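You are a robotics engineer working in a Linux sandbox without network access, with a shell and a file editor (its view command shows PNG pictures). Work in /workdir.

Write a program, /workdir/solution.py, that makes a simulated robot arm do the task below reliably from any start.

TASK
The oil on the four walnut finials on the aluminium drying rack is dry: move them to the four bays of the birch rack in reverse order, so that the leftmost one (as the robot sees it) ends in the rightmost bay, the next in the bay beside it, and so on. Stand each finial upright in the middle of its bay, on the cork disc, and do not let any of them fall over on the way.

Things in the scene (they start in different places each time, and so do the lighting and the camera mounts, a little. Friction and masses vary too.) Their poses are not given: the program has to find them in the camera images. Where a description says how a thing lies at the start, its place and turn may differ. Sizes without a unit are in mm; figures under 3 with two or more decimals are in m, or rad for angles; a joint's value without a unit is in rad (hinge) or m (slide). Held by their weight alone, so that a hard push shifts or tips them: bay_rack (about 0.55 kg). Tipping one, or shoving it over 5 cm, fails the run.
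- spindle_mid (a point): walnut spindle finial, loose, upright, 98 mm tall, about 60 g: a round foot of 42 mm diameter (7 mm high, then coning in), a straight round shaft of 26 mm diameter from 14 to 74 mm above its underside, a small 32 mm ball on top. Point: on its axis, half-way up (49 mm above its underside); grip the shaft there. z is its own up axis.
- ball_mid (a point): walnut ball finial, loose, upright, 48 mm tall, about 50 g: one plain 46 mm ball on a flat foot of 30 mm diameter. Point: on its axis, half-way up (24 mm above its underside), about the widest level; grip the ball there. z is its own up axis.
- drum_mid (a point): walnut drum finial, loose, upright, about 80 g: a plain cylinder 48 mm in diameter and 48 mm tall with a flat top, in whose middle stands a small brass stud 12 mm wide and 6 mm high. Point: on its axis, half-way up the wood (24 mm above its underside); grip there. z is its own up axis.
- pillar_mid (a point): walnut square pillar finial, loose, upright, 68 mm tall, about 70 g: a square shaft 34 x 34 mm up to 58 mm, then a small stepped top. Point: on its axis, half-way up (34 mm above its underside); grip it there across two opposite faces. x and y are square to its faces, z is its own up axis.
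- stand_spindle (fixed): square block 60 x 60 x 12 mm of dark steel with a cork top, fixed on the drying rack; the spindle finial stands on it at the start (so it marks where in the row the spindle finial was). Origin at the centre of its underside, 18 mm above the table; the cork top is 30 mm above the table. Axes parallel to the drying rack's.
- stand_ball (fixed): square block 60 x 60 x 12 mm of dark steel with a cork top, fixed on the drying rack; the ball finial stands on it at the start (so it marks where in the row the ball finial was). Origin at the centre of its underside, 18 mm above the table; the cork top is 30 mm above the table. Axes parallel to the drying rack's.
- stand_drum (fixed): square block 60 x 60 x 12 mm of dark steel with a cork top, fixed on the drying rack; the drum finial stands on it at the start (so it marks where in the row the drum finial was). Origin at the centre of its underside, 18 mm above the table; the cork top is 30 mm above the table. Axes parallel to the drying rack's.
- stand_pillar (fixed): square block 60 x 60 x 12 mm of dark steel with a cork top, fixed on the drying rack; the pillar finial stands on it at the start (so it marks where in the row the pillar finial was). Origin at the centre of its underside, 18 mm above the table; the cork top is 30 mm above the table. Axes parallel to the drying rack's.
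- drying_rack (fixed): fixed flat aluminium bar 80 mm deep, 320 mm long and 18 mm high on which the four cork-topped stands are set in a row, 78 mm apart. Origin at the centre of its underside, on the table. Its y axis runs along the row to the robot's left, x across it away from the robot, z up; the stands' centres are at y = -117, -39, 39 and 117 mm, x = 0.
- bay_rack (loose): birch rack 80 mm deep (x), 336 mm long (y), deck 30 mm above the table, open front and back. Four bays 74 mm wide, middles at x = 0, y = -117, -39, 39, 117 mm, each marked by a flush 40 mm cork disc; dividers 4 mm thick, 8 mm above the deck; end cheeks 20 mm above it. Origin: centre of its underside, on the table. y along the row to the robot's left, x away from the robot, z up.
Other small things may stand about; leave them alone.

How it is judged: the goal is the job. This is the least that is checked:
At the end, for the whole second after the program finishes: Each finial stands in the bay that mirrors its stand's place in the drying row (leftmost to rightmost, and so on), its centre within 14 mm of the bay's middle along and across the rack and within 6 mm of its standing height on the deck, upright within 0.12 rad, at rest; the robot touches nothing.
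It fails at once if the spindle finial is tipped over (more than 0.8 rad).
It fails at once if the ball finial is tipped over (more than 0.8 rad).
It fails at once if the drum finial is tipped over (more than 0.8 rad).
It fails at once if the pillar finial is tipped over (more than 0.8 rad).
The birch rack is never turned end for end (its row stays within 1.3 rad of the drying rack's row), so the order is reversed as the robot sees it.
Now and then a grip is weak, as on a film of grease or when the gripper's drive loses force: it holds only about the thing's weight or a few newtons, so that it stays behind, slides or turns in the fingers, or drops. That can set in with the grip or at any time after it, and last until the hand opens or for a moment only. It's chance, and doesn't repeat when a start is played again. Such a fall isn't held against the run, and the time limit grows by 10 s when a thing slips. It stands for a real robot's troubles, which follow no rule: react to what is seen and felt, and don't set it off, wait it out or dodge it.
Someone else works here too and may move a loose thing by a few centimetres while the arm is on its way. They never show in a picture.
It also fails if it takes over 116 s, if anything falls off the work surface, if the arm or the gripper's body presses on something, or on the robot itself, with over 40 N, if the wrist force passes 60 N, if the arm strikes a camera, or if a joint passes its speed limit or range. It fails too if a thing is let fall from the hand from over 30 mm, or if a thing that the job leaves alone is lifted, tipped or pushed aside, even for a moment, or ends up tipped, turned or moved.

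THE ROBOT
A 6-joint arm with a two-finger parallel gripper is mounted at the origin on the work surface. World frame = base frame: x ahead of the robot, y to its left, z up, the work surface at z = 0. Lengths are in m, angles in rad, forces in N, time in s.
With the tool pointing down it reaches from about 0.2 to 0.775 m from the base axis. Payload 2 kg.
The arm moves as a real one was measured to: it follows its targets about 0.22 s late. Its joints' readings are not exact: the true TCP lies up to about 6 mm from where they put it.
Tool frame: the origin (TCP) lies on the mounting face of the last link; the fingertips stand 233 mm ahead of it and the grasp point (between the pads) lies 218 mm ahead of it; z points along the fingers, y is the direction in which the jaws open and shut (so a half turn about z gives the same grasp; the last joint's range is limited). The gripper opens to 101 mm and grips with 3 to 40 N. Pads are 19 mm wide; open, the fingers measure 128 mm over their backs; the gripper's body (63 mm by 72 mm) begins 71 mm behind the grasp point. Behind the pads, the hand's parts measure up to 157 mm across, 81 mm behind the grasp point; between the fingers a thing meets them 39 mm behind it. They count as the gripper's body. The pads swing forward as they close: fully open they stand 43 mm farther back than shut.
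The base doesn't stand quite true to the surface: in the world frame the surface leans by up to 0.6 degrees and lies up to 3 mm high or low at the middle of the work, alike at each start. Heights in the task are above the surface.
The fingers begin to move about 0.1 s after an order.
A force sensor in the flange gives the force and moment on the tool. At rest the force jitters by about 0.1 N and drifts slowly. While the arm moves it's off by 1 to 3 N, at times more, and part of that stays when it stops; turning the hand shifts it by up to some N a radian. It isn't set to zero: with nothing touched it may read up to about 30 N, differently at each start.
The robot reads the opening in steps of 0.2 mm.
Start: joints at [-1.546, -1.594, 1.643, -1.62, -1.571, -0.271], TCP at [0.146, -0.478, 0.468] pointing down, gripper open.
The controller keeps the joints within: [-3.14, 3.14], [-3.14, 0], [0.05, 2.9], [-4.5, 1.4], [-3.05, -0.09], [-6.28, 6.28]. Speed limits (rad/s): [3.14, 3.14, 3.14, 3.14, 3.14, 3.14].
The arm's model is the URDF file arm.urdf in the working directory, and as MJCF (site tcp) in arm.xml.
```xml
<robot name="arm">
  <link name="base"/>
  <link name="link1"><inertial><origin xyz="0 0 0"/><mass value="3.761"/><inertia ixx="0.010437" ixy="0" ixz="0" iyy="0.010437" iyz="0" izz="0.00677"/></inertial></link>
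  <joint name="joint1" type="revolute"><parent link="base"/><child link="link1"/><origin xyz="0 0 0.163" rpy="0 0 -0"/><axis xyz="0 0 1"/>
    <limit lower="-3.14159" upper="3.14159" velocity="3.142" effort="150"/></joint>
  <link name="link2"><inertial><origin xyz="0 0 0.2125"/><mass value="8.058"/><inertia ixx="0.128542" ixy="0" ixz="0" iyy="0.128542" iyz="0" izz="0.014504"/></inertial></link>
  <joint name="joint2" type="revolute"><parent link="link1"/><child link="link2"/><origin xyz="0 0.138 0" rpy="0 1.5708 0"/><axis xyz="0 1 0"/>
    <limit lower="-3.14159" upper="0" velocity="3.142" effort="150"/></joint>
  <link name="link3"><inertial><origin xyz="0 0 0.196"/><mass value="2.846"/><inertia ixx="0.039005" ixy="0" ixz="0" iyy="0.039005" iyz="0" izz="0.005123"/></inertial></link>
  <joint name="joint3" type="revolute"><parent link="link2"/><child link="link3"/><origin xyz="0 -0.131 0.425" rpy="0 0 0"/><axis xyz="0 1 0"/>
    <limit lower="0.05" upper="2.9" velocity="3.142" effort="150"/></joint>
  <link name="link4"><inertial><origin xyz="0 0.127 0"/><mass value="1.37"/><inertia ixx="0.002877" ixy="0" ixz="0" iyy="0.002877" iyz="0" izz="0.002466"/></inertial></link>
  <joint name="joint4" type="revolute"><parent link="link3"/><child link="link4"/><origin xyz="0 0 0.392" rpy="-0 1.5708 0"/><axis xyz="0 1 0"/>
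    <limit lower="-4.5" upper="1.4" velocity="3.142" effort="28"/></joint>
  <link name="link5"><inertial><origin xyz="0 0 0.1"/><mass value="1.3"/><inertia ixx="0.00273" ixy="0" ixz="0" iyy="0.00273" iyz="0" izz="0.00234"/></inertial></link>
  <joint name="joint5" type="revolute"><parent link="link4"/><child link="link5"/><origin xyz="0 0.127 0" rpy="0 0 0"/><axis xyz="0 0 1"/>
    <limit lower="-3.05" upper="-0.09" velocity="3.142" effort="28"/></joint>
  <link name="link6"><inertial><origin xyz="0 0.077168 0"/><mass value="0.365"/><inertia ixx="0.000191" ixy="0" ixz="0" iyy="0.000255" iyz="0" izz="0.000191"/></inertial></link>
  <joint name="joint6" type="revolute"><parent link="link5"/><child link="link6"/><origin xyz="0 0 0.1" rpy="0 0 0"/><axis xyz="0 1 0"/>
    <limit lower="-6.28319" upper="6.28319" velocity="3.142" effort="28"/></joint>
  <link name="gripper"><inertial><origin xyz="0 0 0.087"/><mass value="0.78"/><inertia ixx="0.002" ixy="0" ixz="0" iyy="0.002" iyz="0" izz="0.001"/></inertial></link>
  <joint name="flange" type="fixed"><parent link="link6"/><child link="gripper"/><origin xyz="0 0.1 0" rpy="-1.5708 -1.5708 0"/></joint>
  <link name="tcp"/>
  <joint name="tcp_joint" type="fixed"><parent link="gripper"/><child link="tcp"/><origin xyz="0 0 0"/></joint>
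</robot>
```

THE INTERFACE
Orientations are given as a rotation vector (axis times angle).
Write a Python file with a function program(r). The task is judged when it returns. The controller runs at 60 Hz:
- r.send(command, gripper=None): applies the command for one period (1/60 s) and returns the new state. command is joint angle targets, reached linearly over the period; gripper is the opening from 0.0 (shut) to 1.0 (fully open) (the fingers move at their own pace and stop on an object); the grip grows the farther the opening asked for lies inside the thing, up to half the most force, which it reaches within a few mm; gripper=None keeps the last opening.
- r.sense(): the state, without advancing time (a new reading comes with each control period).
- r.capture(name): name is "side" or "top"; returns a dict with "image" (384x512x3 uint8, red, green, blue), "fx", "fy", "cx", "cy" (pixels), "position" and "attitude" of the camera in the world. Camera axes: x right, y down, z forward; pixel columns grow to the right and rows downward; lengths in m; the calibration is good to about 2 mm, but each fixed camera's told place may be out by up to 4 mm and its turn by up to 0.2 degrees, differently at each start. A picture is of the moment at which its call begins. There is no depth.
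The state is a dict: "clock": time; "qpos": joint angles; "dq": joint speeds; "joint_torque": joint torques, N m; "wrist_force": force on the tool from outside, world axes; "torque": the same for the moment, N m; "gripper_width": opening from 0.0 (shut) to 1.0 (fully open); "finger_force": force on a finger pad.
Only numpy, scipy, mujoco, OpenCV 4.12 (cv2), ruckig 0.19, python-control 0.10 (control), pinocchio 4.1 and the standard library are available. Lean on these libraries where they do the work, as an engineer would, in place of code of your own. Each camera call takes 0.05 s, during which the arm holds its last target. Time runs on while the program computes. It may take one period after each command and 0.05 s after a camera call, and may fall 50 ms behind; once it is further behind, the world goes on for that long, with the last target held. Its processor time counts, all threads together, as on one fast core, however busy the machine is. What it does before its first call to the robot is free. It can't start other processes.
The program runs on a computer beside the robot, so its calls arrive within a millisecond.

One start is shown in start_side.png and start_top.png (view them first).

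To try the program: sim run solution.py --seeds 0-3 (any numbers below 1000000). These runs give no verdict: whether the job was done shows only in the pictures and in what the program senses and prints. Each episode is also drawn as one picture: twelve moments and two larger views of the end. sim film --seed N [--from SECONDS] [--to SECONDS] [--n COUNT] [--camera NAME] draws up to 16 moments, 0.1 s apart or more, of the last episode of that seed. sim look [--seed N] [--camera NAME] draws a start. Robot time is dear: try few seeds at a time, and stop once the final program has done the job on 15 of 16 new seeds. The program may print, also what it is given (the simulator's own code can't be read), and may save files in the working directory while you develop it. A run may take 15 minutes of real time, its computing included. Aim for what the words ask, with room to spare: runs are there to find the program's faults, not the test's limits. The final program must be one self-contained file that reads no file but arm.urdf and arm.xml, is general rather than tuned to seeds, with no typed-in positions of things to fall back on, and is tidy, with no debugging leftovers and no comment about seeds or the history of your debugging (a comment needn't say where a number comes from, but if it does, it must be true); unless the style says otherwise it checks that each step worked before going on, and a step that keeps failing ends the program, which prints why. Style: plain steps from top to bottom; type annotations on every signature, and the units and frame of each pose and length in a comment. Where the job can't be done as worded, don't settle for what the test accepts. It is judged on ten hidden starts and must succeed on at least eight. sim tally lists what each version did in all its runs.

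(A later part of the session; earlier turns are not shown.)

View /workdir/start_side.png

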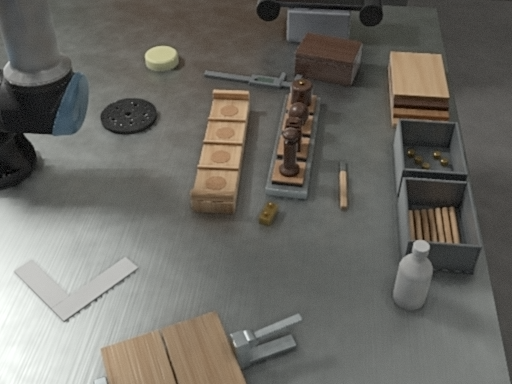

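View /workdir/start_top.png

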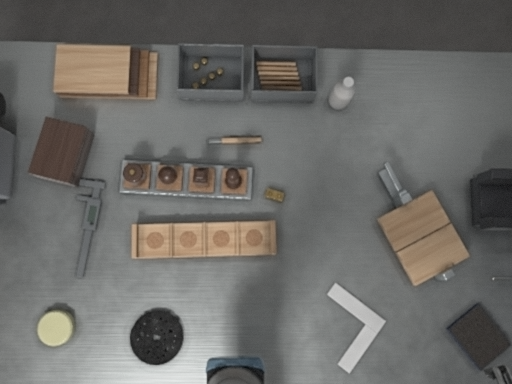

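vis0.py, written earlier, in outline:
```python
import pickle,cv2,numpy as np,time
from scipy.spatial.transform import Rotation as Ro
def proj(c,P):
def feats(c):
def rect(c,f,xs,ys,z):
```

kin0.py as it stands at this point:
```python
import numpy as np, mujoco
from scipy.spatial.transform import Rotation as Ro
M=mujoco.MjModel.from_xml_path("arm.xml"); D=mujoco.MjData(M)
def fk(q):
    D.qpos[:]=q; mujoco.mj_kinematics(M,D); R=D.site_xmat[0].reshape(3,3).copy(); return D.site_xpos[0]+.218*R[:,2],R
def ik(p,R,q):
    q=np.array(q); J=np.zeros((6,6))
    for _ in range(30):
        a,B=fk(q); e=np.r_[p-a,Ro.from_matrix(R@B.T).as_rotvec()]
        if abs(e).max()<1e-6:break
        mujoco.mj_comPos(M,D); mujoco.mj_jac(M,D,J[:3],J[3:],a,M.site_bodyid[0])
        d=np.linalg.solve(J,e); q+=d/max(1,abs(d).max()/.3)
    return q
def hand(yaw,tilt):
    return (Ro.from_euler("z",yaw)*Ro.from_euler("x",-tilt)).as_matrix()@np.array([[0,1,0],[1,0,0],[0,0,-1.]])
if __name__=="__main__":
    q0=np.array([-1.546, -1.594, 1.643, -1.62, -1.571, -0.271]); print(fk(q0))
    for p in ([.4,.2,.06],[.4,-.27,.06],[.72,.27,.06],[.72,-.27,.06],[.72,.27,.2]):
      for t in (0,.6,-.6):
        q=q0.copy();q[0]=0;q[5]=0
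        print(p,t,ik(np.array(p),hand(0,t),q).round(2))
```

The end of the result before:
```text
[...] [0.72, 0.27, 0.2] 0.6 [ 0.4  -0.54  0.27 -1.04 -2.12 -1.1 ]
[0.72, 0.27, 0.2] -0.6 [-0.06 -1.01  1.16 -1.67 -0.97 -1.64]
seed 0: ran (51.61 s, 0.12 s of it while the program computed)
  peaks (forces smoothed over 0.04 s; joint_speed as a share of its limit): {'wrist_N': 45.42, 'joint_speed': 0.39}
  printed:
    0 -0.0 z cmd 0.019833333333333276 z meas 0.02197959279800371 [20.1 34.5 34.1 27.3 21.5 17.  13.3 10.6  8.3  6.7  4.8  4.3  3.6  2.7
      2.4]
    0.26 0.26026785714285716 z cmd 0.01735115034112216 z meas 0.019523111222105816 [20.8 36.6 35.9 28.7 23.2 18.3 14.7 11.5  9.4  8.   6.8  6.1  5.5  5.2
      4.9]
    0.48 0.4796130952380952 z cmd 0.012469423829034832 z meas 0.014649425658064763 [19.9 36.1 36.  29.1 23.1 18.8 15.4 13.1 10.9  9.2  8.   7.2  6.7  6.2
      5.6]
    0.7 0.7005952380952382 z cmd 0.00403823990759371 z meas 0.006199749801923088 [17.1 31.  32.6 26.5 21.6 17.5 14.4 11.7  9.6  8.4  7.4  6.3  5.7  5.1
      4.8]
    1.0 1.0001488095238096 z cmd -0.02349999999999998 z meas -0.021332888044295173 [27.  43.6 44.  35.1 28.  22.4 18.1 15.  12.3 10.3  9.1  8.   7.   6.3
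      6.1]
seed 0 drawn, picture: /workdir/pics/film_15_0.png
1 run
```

```bash
cd /workdir; cat > v1.py <<'E'
import pickle,cv2,numpy as np
from vis0 import proj
from kin0 import fk
log,pics=pickle.load(open("data/ex1.pkl","rb"))
rows=[]
for n,s,t,sd in pics:
    p,R=fk(s["qpos"]); row=[]
    for c in (t,sd):
        u,v=proj(c,p+R[:,2]*-.04).astype(int); im=np.pad(c["image"],((80,80),(80,80),(0,0)))[v+20:v+140,u+10:u+150]
        im=cv2.resize((255*(im/255.)**.7).astype(np.uint8),None,fx=3.2,fy=3.2,interpolation=cv2.INTER_CUBIC)
        row.append(im)
    rows.append(np.hstack(row))
cv2.imwrite("m.png",np.vstack([np.hstack(rows[i:i+2]) for i in (0,2,4)])[...,::-1])
cv2.imwrite("m2.png",np.vstack([np.hstack([pics[i][2]["image"],pics[i][3]["image"]]) for i in (0,2)])[...,::-1])
E
python3 v1.py
```

View /workdir/m.png

View /workdir/m2.png

View /workdir/pics/film_15_0.png

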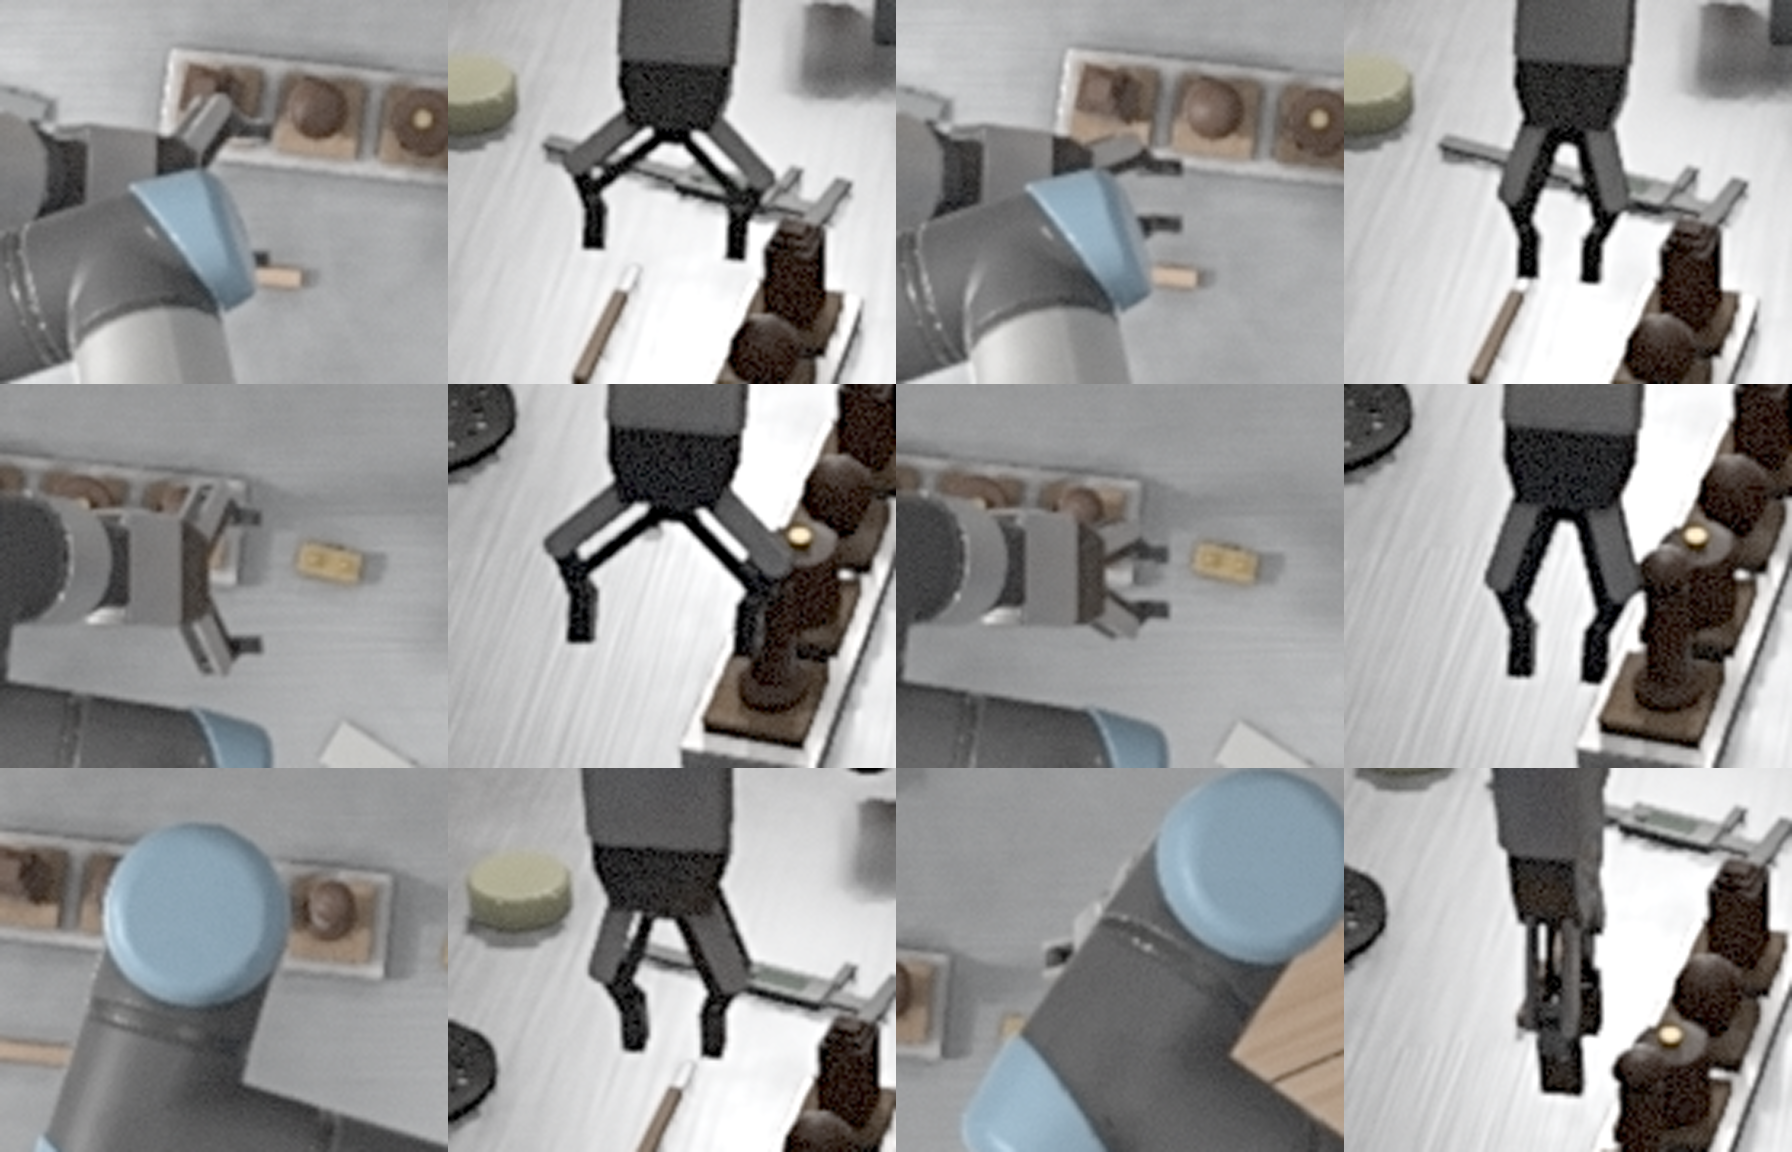

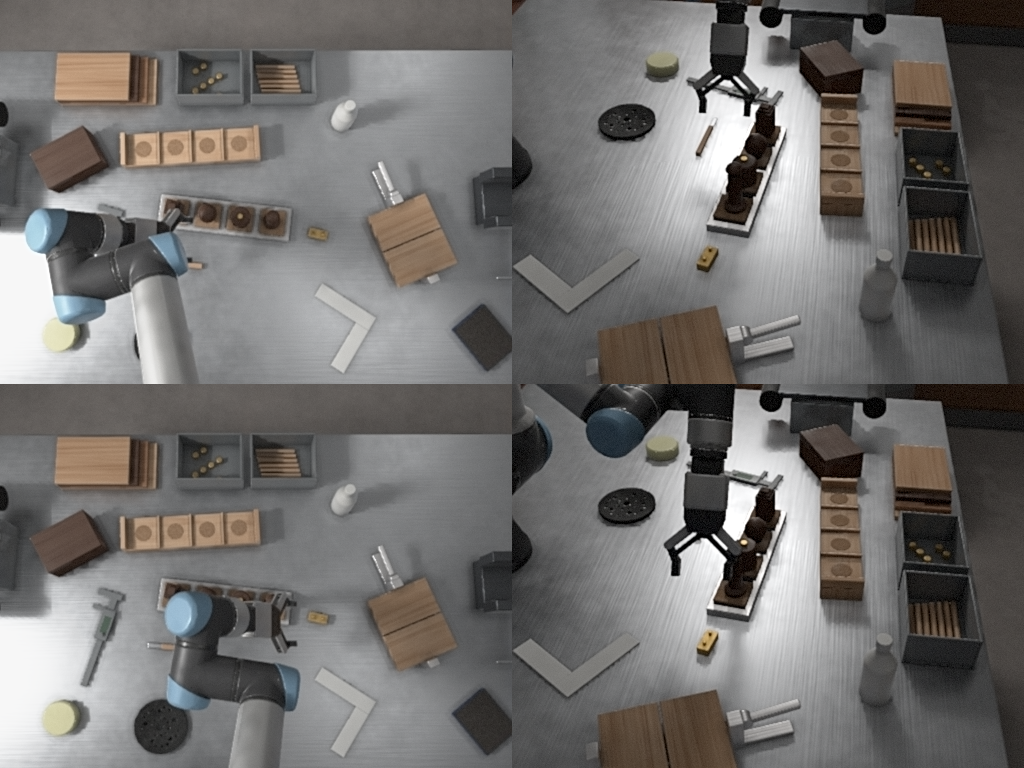

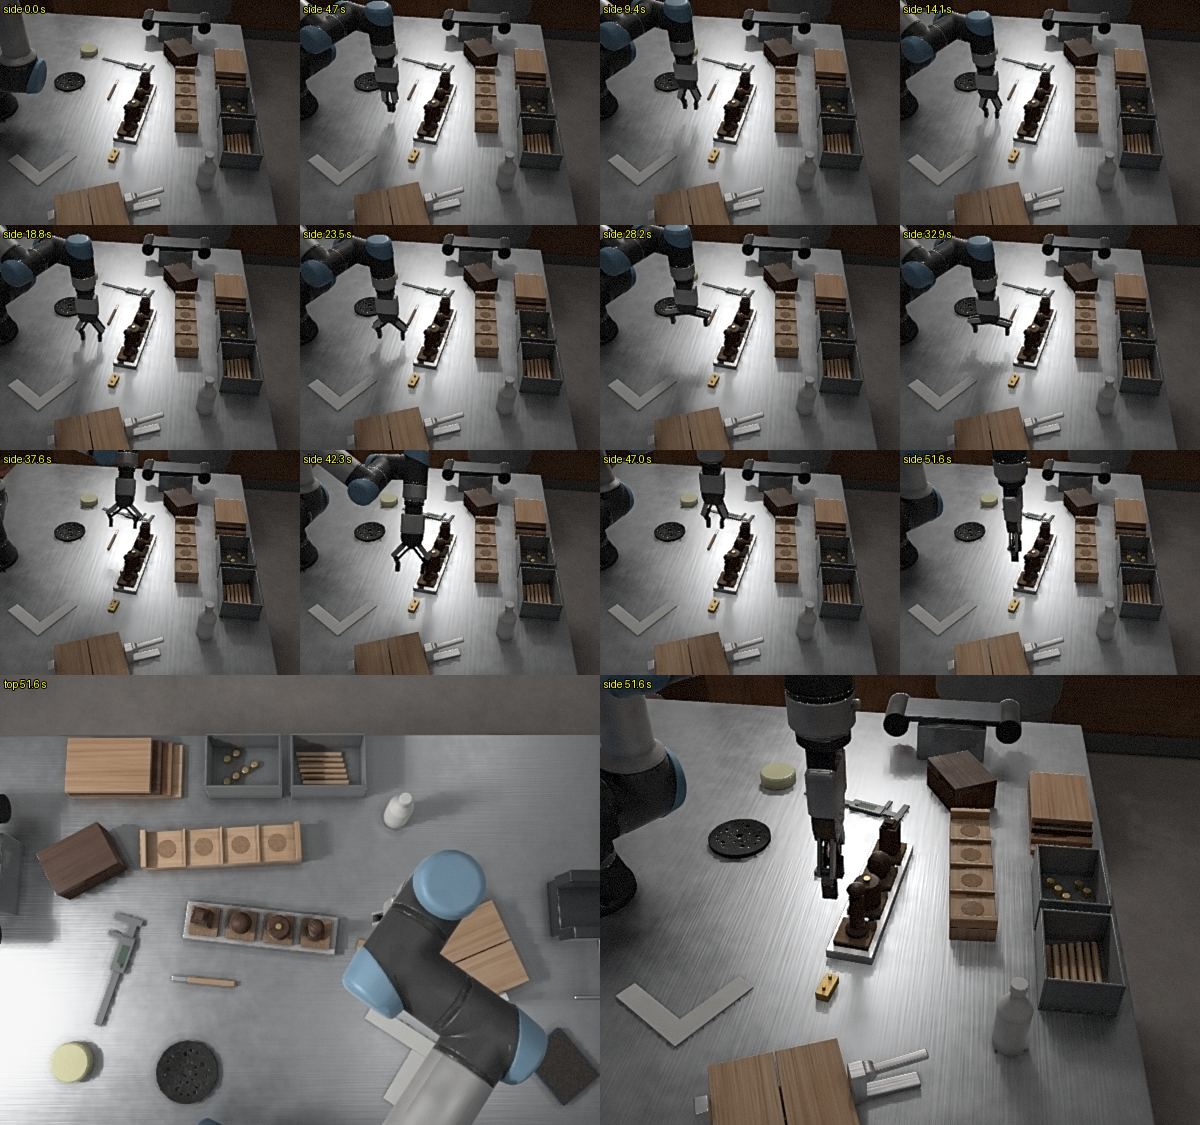

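```bash
cd /workdir; cat > p_head.py <<'E'
from __future__ import annotations

import itertools
from dataclasses import dataclass, replace
from typing import Any, Callable, Sequence

import cv2
import mujoco
import numpy as np
from scipy.optimize import linear_sum_assignment
from scipy.spatial.transform import Rotation

cv2.setNumThreads(1)
Array = np.ndarray

DECK = 0.030
ROW = (-0.117, -0.039, 0.039, 0.117)


def block(lo: Sequence[float], hi: Sequence[float]) -> Array:
    return np.array(list(itertools.product(*zip(lo, hi))))


def turned(*profile: tuple[float, float]) -> Array:
    angles = np.linspace(0, 2 * np.pi, 24, endpoint=False)
    return np.array([(r * np.cos(a), r * np.sin(a), z) for r, z in profile for a in angles])


def sphere(radius: float, z: float) -> Array:
    return turned(*[(radius * np.cos(a), z + radius * np.sin(a)) for a in np.linspace(-np.pi / 2, np.pi / 2, 13)])


@dataclass(frozen=True, eq=False)
class Kind:
    name: str
    width: float
    height: float
    mid: float
    parts: tuple[Array, ...]

SPINDLE = Kind("spindle", 0.026, 0.098, 0.049, (turned((0.021, -0.049), (0.021, -0.042), (0.013, -0.035)), turned((0.013, -0.035), (0.013, 0.025)), sphere(0.016, 0.033)))
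BALL = Kind("ball", 0.046, 0.048, 0.024, (turned((0.015, -0.024), (0.015, -0.017)), sphere(0.023, 0.001)))
DRUM = Kind("drum", 0.048, 0.054, 0.024, (turned((0.024, -0.024), (0.024, 0.024)), turned((0.006, 0.024), (0.006, 0.030))))
PILLAR = Kind("pillar", 0.034, 0.068, 0.034, (block((-0.017, -0.017, -0.034), (0.017, 0.017, 0.024)), block((-0.010, -0.010, 0.024), (0.010, 0.010, 0.034))))
KINDS = (SPINDLE, BALL, DRUM, PILLAR)

def about(axis: str, angle: float) -> Array:
    return Rotation.from_euler(axis, angle).as_matrix()

@dataclass(frozen=True)
class Pose:
    p: Array
    R: Array
    def at(self, local: Array | Sequence[float]) -> Array:
        return np.asarray(local) @ self.R.T + self.p
    def shifted(self, by):
        return Pose(self.p + by, self.R)
    def spun(self, angle):
        return Pose(self.p, about("z", angle) @ self.R)
    @property
    def yaw(self) -> float:
        return float(np.arctan2(self.R[1, 0], self.R[0, 0]))

class View:
    def __init__(self, shot):
        self.eye = np.asarray(shot["position"])
        self.R = Rotation.from_rotvec(shot["attitude"]).as_matrix()
        self.focal = np.array([shot["fx"], shot["fy"]])
        self.centre = np.array([shot["cx"], shot["cy"]])
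        rgb = shot["image"].astype(np.float32) + 2
        sample = rgb[::4, ::4].reshape(-1, 3)
        rgb /= np.median(sample / sample.mean(1, keepdims=True), axis=0)
        self.light = np.log(cv2.GaussianBlur(rgb.mean(2), (0, 0), 0.6))
        log = np.log(cv2.GaussianBlur(rgb, (0, 0), 0.8))
        self.red = log[..., 0] - log[..., 1]
        self.yellow = log[..., 1] - log[..., 2]
    def pixel(self, points):
        local = (np.asarray(points) - self.eye) @ self.R
        return local[..., :2] / local[..., 2:] * self.focal + self.centre
    def point(self, pixel, z):
        ray = self.R @ np.append((pixel - self.centre) / self.focal, 1.0)
        return self.eye + ray * (z - self.eye[2]) / ray[2]
E
cat > t1.py <<'E'
from p_head import *
import pickle, vis0
rows=[]
for i in range(14):
    c=pickle.load(open(f"data/g_{i}.pkl","rb"))["top"]; v=View(c)
    d=vis0.find(c,"dry"); b=vis0.find(c,"bay")
    D=Pose(np.array([d[1],d[2],0]),about("z",d[3]));B=Pose(np.array([b[1],b[2],0]),about("z",b[3]))
    def st(P):
        uv=v.pixel(P).round().astype(int); return np.median(np.c_[v.red[uv[:,1],uv[:,0]],v.yellow[uv[:,1],uv[:,0]],v.light[uv[:,1],uv[:,0]]],axis=0).round(2)
    g=lambda pts,z:np.array([(x,y+r,z) for x,y in pts for r in ROW])
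    ring=[(.011*np.cos(a),.011*np.sin(a)) for a in range(6)]
    print(i,"wal",st(D.at(g(ring,.075))),"cork",st(D.at(g([(x,y) for x in(-.022,.022) for y in (-.022,.022)],.03))),"disc",st(B.at(g(ring,.03))),"birch",st(B.at(g([(.03,0),(-.03,0)],.03))))
    u,w=v.pixel(D.p).astype(int)
    h=(v.red-.9*v.yellow)/(np.abs(v.red)+np.abs(v.yellow)+.08)
    rows.append(cv2.resize(np.clip(128+h*400,0,255).astype(np.uint8)[w-30:w+30,u-80:u+80],None,fx=4,fy=4,interpolation=cv2.INTER_CUBIC))
cv2.imwrite("m.png",np.vstack([np.hstack(rows[i:i+2]) for i in range(0,14,2)]))
E
python3 t1.py
```

View /workdir/m.png

```text
0 wal [0.2  0.12 4.41] cork [0.2  0.18 4.84] disc [0.24 0.26 4.97] birch [0.17 0.23 5.16]
1 wal [0.23 0.15 4.14] cork [0.19 0.18 4.58] disc [0.22 0.24 4.74] birch [0.18 0.19 5.01]
2 wal [0.19 0.14 4.38] cork [0.16 0.18 4.66] disc [0.2  0.24 4.83] birch [0.12 0.22 5.15]
3 wal [0.21 0.2  4.09] cork [0.16 0.24 4.59] disc [0.18 0.28 4.84] birch [0.11 0.23 4.98]
4 wal [0.22 0.15 4.12] cork [0.19 0.18 4.59] disc [0.22 0.25 4.77] birch [0.17 0.23 4.98]
5 wal [0.2  0.15 4.27] cork [0.16 0.21 4.58] disc [0.19 0.28 4.78] birch [0.14 0.24 5.04]
6 wal [0.26 0.14 4.24] cork [0.19 0.17 4.56] disc [0.21 0.22 4.77] birch [0.16 0.2  5.03]
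7 wal [0.14 0.12 4.36] cork [0.12 0.18 4.47] disc [0.16 0.27 4.69] birch [0.12 0.21 4.98]
8 wal [0.27 0.18 4.11] cork [0.17 0.22 4.6 ] disc [0.2  0.28 4.69] birch [0.17 0.22 4.94]
9 wal [0.27 0.15 4.25] cork [0.2  0.19 4.77] disc [0.23 0.25 4.91] birch [0.19 0.2  5.01]
10 wal [0.19 0.12 4.22] cork [0.16 0.19 4.66] disc [0.2  0.28 4.83] birch [0.17 0.24 4.98]
11 wal [0.21 0.13 4.3 ] cork [0.17 0.18 4.64] disc [0.21 0.25 4.78] birch [0.17 0.2  5.14]
12 wal [0.21 0.11 4.31] cork [0.21 0.14 4.81] disc [0.26 0.21 4.94] birch [0.17 0.18 4.98]
13 wal [0.22 0.1  4.3 ] cork [0.18 0.14 4.45] disc [0.23 0.22 4.68] birch [0.18 0.19 4.84]
```

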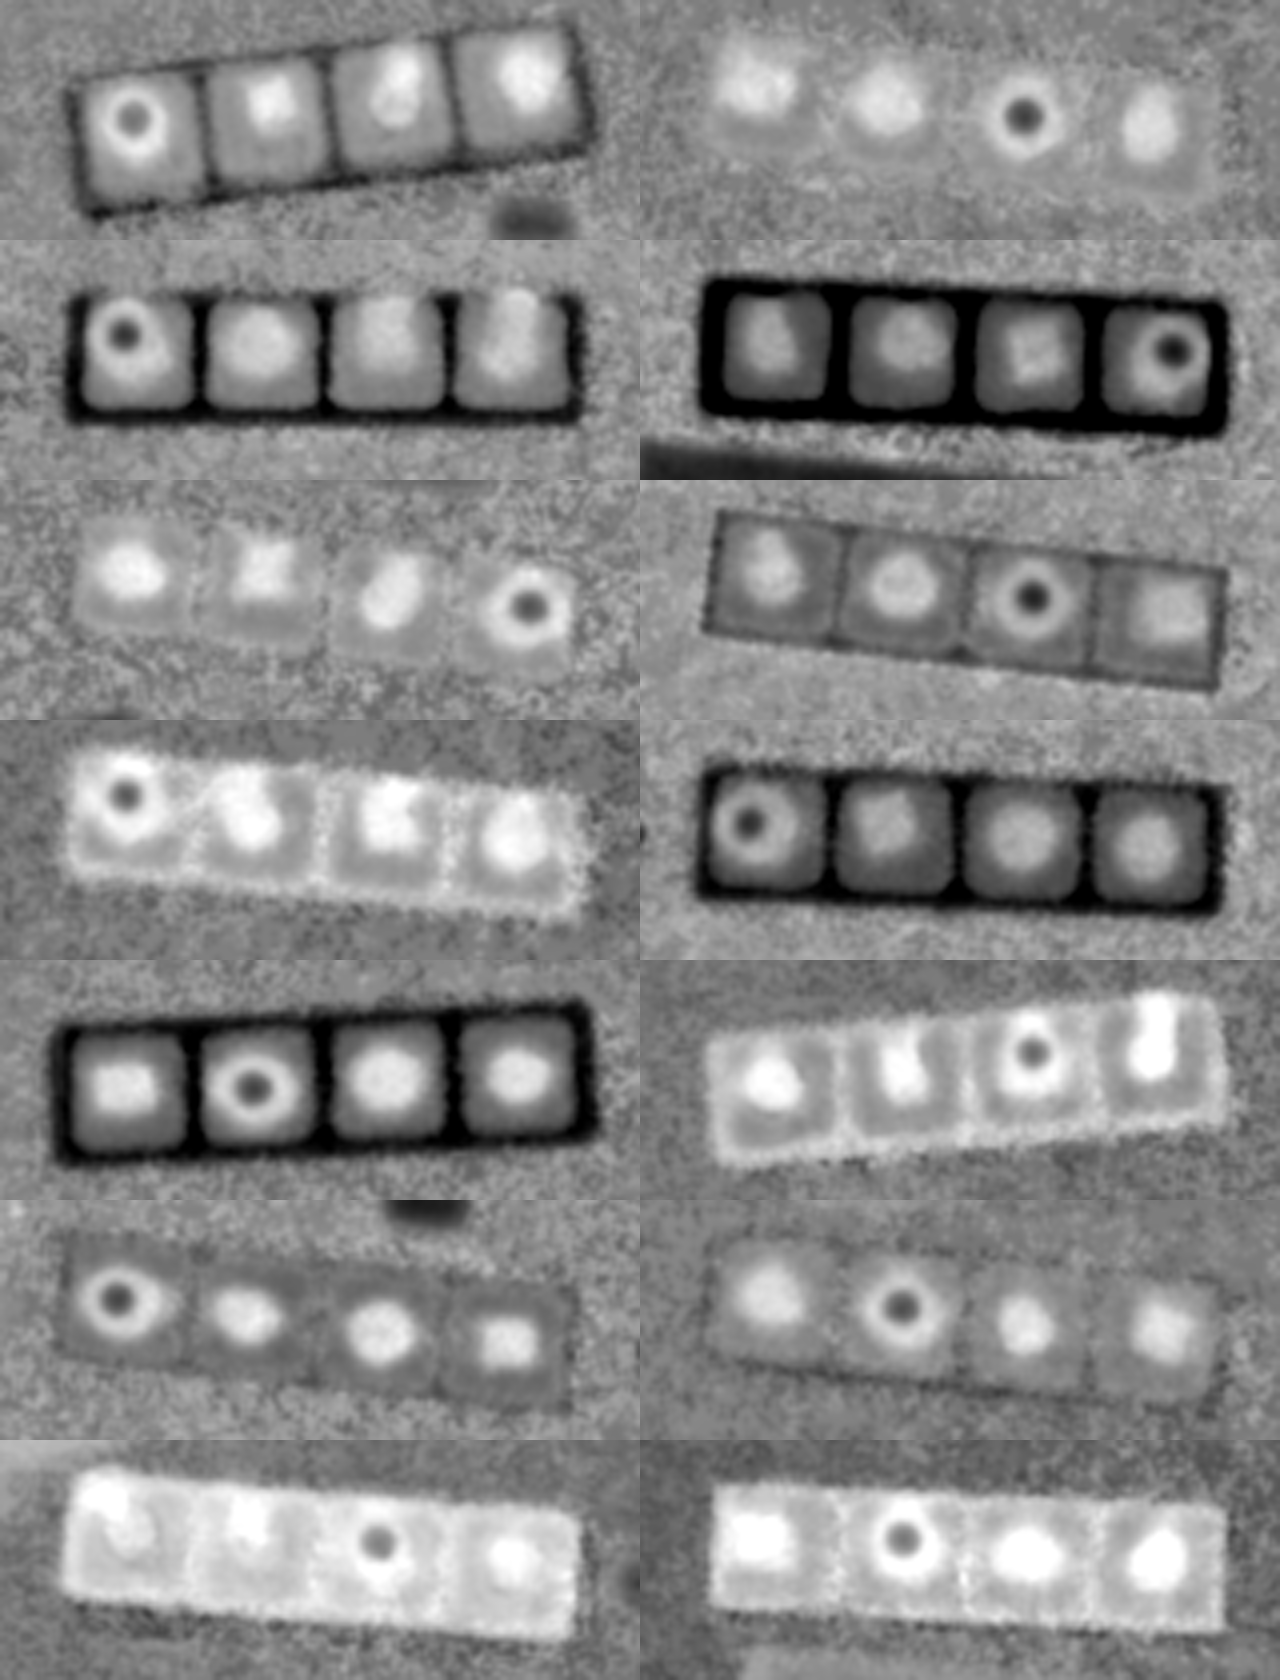

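```bash
cd /workdir; cat > p_vis.py <<'E'
from p_head import *

MARGIN = 96
def edge_field(channel, soft):
    g = np.dstack([cv2.Sobel(channel, cv2.CV_32F, 1, 0, scale=1 / 8), cv2.Sobel(channel, cv2.CV_32F, 0, 1, scale=1 / 8)])
    return g / np.sqrt(g[..., :1] ** 2 + g[..., 1:] ** 2 + soft**2)

class View(View):
    def __init__(self, shot):
        super().__init__(shot)
        self.edges={"light":edge_field(self.light,.06),"red":edge_field(self.red,.02),"hue":edge_field(cv2.GaussianBlur(self.red-self.yellow,(0,0),.7),.015)}
    def cover(self, solids, corner, size):
        fine = np.zeros((size[1] * 4, size[0] * 4), np.uint8)
        for solid in solids:
            outline = cv2.convexHull((((self.pixel(solid) - corner) * 4 + 1.5) * 16).astype(np.int32))
            cv2.fillConvexPoly(fine, outline, 255, cv2.LINE_8, 4)
        return cv2.resize(fine, tuple(size), interpolation=cv2.INTER_AREA).astype(np.float32) / 255

def slide(view, cues, pose, reach):
    uv = view.pixel(pose.at(np.vstack([s for _, _, ss in cues for s in ss])))
    corner = np.floor(uv.min(0)).astype(int) - 3
    size = np.ceil(uv.max(0)).astype(int) + 4 - corner
    n = max(1, int(np.ceil(reach * view.focal[0] / np.linalg.norm(view.eye - pose.p))))
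    total = 0
    for name, weight, solids in cues:
        mask = cv2.GaussianBlur(view.cover([pose.at(s) for s in solids], corner, size), (0, 0), 0.5)
        normals = np.dstack([cv2.Sobel(mask, cv2.CV_32F, 1, 0), cv2.Sobel(mask, cv2.CV_32F, 0, 1)])
        x,y=corner-n
        window = view.edges[name][y:y+size[1]+2*n,x:x+size[0]+2*n]
        total = total + weight * cv2.matchTemplate(window, normals, cv2.TM_CCORR) / np.linalg.norm(normals, axis=2).sum()
    row, col = np.array(np.unravel_index(np.argmax(total), total.shape)).clip(1, 2 * n - 1)
    step = np.array([col - n + vertex(total[row, col - 1 : col + 2]), row - n + vertex(total[row - 1 : row + 2, col])])
    return float(total.max()), Pose(view.point(view.pixel(pose.p) + step, pose.p[2]), pose.R)

def vertex(v):
    bend = v[0] - 2 * v[1] + v[2]
    return float(np.clip((v[0] - v[2]) / (2 * bend), -1, 1)) if bend < 0 else 0.0

def fit(view, cues, pose, reach, turn=0., step=0.1):
    n=int(round(turn/step))
    score, pose = max((slide(view, cues, pose.spun(a*step), reach) for a in range(-n,n+1)), key=lambda f: f[0])
    for k in (0.5,0.25):
        pose = slide(view,cues,pose,0.002)[1]
        if n:
            pose = max((slide(view, cues, pose.spun(a*step*k), 0.002) for a in (-1,0,1)), key=lambda f: f[0])[1]
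    return slide(view,cues,pose,0.002)

def fcues(kind):
    c=[("light",-.6,kind.parts),("hue",.4,kind.parts)]
    if kind is DRUM: c=[("light",-.4,kind.parts),("hue",.3,kind.parts),("light",.3,kind.parts[1:])]
    return c
STANDS=[block((-.03,y-.03,-.002),(.03,y+.03,0)) for y in ROW]
BIRCH=[block((-.04,-.168,-.03),(.04,.168,0)),block((-.04,-.168,0),(.04,-.154,.02)),block((-.04,.154,0),(.04,.168,.02))]
DISCS=[turned((.02,0))+(0,y,0) for y in ROW]
DRYC=[("red",1.,STANDS)]
BAYC=[("red",.5,BIRCH),("red",.3,DISCS),("light",-.2,DISCS)]
def draw(view,img,items,centre,half,z=6):
    u,w=view.pixel(centre).astype(int); c=np.array([u-half[0],w-half[1]])
    im=np.pad(img,((100,100),(100,100),(0,0)))[c[1]+100:c[1]+100+2*half[1],c[0]+100:c[0]+100+2*half[0]]
    im=cv2.resize((255*(im/255.)**.75).astype(np.uint8),None,fx=z,fy=z,interpolation=cv2.INTER_CUBIC)
    for pose,solids in items:
        for s in solids:
            cv2.polylines(im,[cv2.convexHull(((view.pixel(pose.at(s))-c+.5)*z-.5).round().astype(np.int32))],True,(0,255,0),1)
    return im[...,::-1]
E
cat > t2.py <<'E'
from p_vis import *
import pickle, vis0,time
rows=[];rows2=[]
np.set_printoptions(precision=2,suppress=True,linewidth=150)
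for i in range(14):
    c=pickle.load(open(f"data/g_{i}.pkl","rb"))["top"]; 
    d=vis0.find(c,"dry"); b=vis0.find(c,"bay")
    t=time.time();v=View(c);t1=time.time()-t
    sd,D=fit(v,DRYC,Pose(np.array([d[1],d[2],.03]),about("z",d[3])),.008,.06,.02)
    sb,B=fit(v,BAYC,Pose(np.array([b[1],b[2],.03]),about("z",b[3])),.012,.06,.02)
    F=[[fit(v,fcues(k),Pose(D.at([0,y,k.mid]),D.R),.012,.8 if k is PILLAR else 0,.13) for k in KINDS] for y in ROW]
    S=np.array([[f[0] for f in r] for r in F])
    perms=sorted([(sum(S[j,p[j]] for j in range(4)),p) for p in itertools.permutations(range(4))])[::-1]
    p=perms[0][1]
    print(i,round(sd,2),round(sb,2),p,S[range(4),p],"margin %.2f"%(perms[0][0]-perms[1][0]),perms[1][1],"t %.2f %.2f"%(t1,time.time()-t),np.array([((F[j][p[j]][1].p-D.at([0,ROW[j],0]))@D.R)[:2]*1e3 for j in range(4)]).ravel().round(1),round(F[p.index(3)][3][1].yaw-D.yaw,2))
    rows.append(draw(v,c["image"],[(F[j][p[j]][1],KINDS[p[j]].parts) for j in range(4)]+[(D,STANDS)],D.p,(72,24)))
    rows2.append(draw(v,c["image"],[(B,BIRCH+DISCS)],B.p,(78,26),5))
cv2.imwrite("m.png",np.vstack([np.hstack(rows[i:i+2]) for i in range(0,14,2)]))
cv2.imwrite("m2.png",np.vstack([np.hstack(rows2[i:i+2]) for i in range(0,8,2)]))
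E
python3 t2.py
```

View /workdir/m.png

View /workdir/m2.png

```text
0 0.85 0.66 (1, 0, 3, 2) [0.74 0.73 0.64 0.69] margin 0.14 (1, 3, 0, 2) t 0.02 1.28 [ 1.2 -2.5  1.9 -2.1  0.1 -3.6  2.4  1.9] 0.13
1 0.83 0.67 (1, 2, 0, 3) [0.67 0.65 0.65 0.75] margin 0.02 (0, 2, 1, 3) t 0.02 1.03 [ 4.3  5.3  2.1 -1.1  4.8  2.4  4.7 -0.1] -0.1
2 0.83 0.66 (0, 3, 1, 2) [0.67 0.53 0.5  0.66] margin 0.03 (0, 3, 2, 1) t 0.02 1.43 [-0.3  2.5  1.1 -2.4 -1.  -1.1 -0.1  1.8] 0.13
3 0.84 0.53 (2, 3, 1, 0) [0.72 0.69 0.73 0.7 ] margin 0.14 (2, 1, 3, 0) t 0.02 1.34 [-0.5 -1.6 -0.9  0.8  2.7 -3.6  1.3  2.1] 0.2
4 0.83 0.67 (2, 0, 3, 1) [0.69 0.74 0.56 0.72] margin 0.12 (2, 1, 3, 0) t 0.02 1.07 [ 2.  -0.9  1.9  1.2  3.7 -2.7  0.6  1.5] 0.03
5 0.81 0.66 (2, 1, 3, 0) [0.47 0.58 0.69 0.73] margin 0.07 (2, 1, 0, 3) t 0.02 0.96 [ 1.7 -0.2  1.8 -2.3  0.3  0.7  1.4  3.2] -0.71
6 0.84 0.67 (1, 3, 0, 2) [0.61 0.68 0.62 0.74] margin 0.14 (0, 3, 1, 2) t 0.02 1.15 [ 2.1 -1.2  3.2 -3.3  1.6  5.3  2.5 -1. ] 0.1
7 0.76 0.54 (0, 1, 3, 2) [0.69 0.59 0.45 0.55] margin 0.01 (0, 3, 1, 2) t 0.01 0.97 [-2.9  2.4 -0.1 -0.9  3.3 -1.3  1.   1.3] 0.16
8 0.84 0.64 (1, 0, 2, 3) [0.72 0.73 0.71 0.77] margin 0.02 (0, 1, 2, 3) t 0.02 0.86 [-0.6  1.6  1.2 -3.1 -1.9  0.7  2.1 -1.9] 0.1
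9 0.79 0.57 (0, 2, 3, 1) [0.79 0.68 0.77 0.77] margin 0.25 (0, 2, 1, 3) t 0.02 0.91 [ 3.6  1.1  1.1 -1.7 -0.1 -1.5  1.4  1. ] 0.1
10 0.79 0.56 (3, 1, 0, 2) [0.64 0.73 0.66 0.67] margin 0.04 (3, 0, 1, 2) t 0.02 0.94 [-0.3 -1.8 -2.3 -1.2 -1.1 -0.3 -0.9 -0.5] 0.2
11 0.82 0.71 (3, 0, 2, 1) [0.58 0.65 0.51 0.7 ] margin 0.04 (3, 1, 2, 0) t 0.02 0.88 [ 1.5 -3.4 -1.3  2.4  1.3 -1.   1.1 -0.3] -0.36
12 0.84 0.64 (1, 2, 3, 0) [0.63 0.58 0.62 0.72] margin 0.15 (2, 1, 3, 0) t 0.02 0.95 [-1.5 -1.  -0.4  2.4  0.2 -0.4  4.3  0.1] -0.06
13 0.82 0.63 (0, 1, 2, 3) [0.76 0.59 0.66 0.56] margin 0.03 (0, 3, 2, 1) t 0.02 0.82 [-2.   0.7 -0.6 -1.3  1.8 -1.8 -1.5  2.4] 0.0
```

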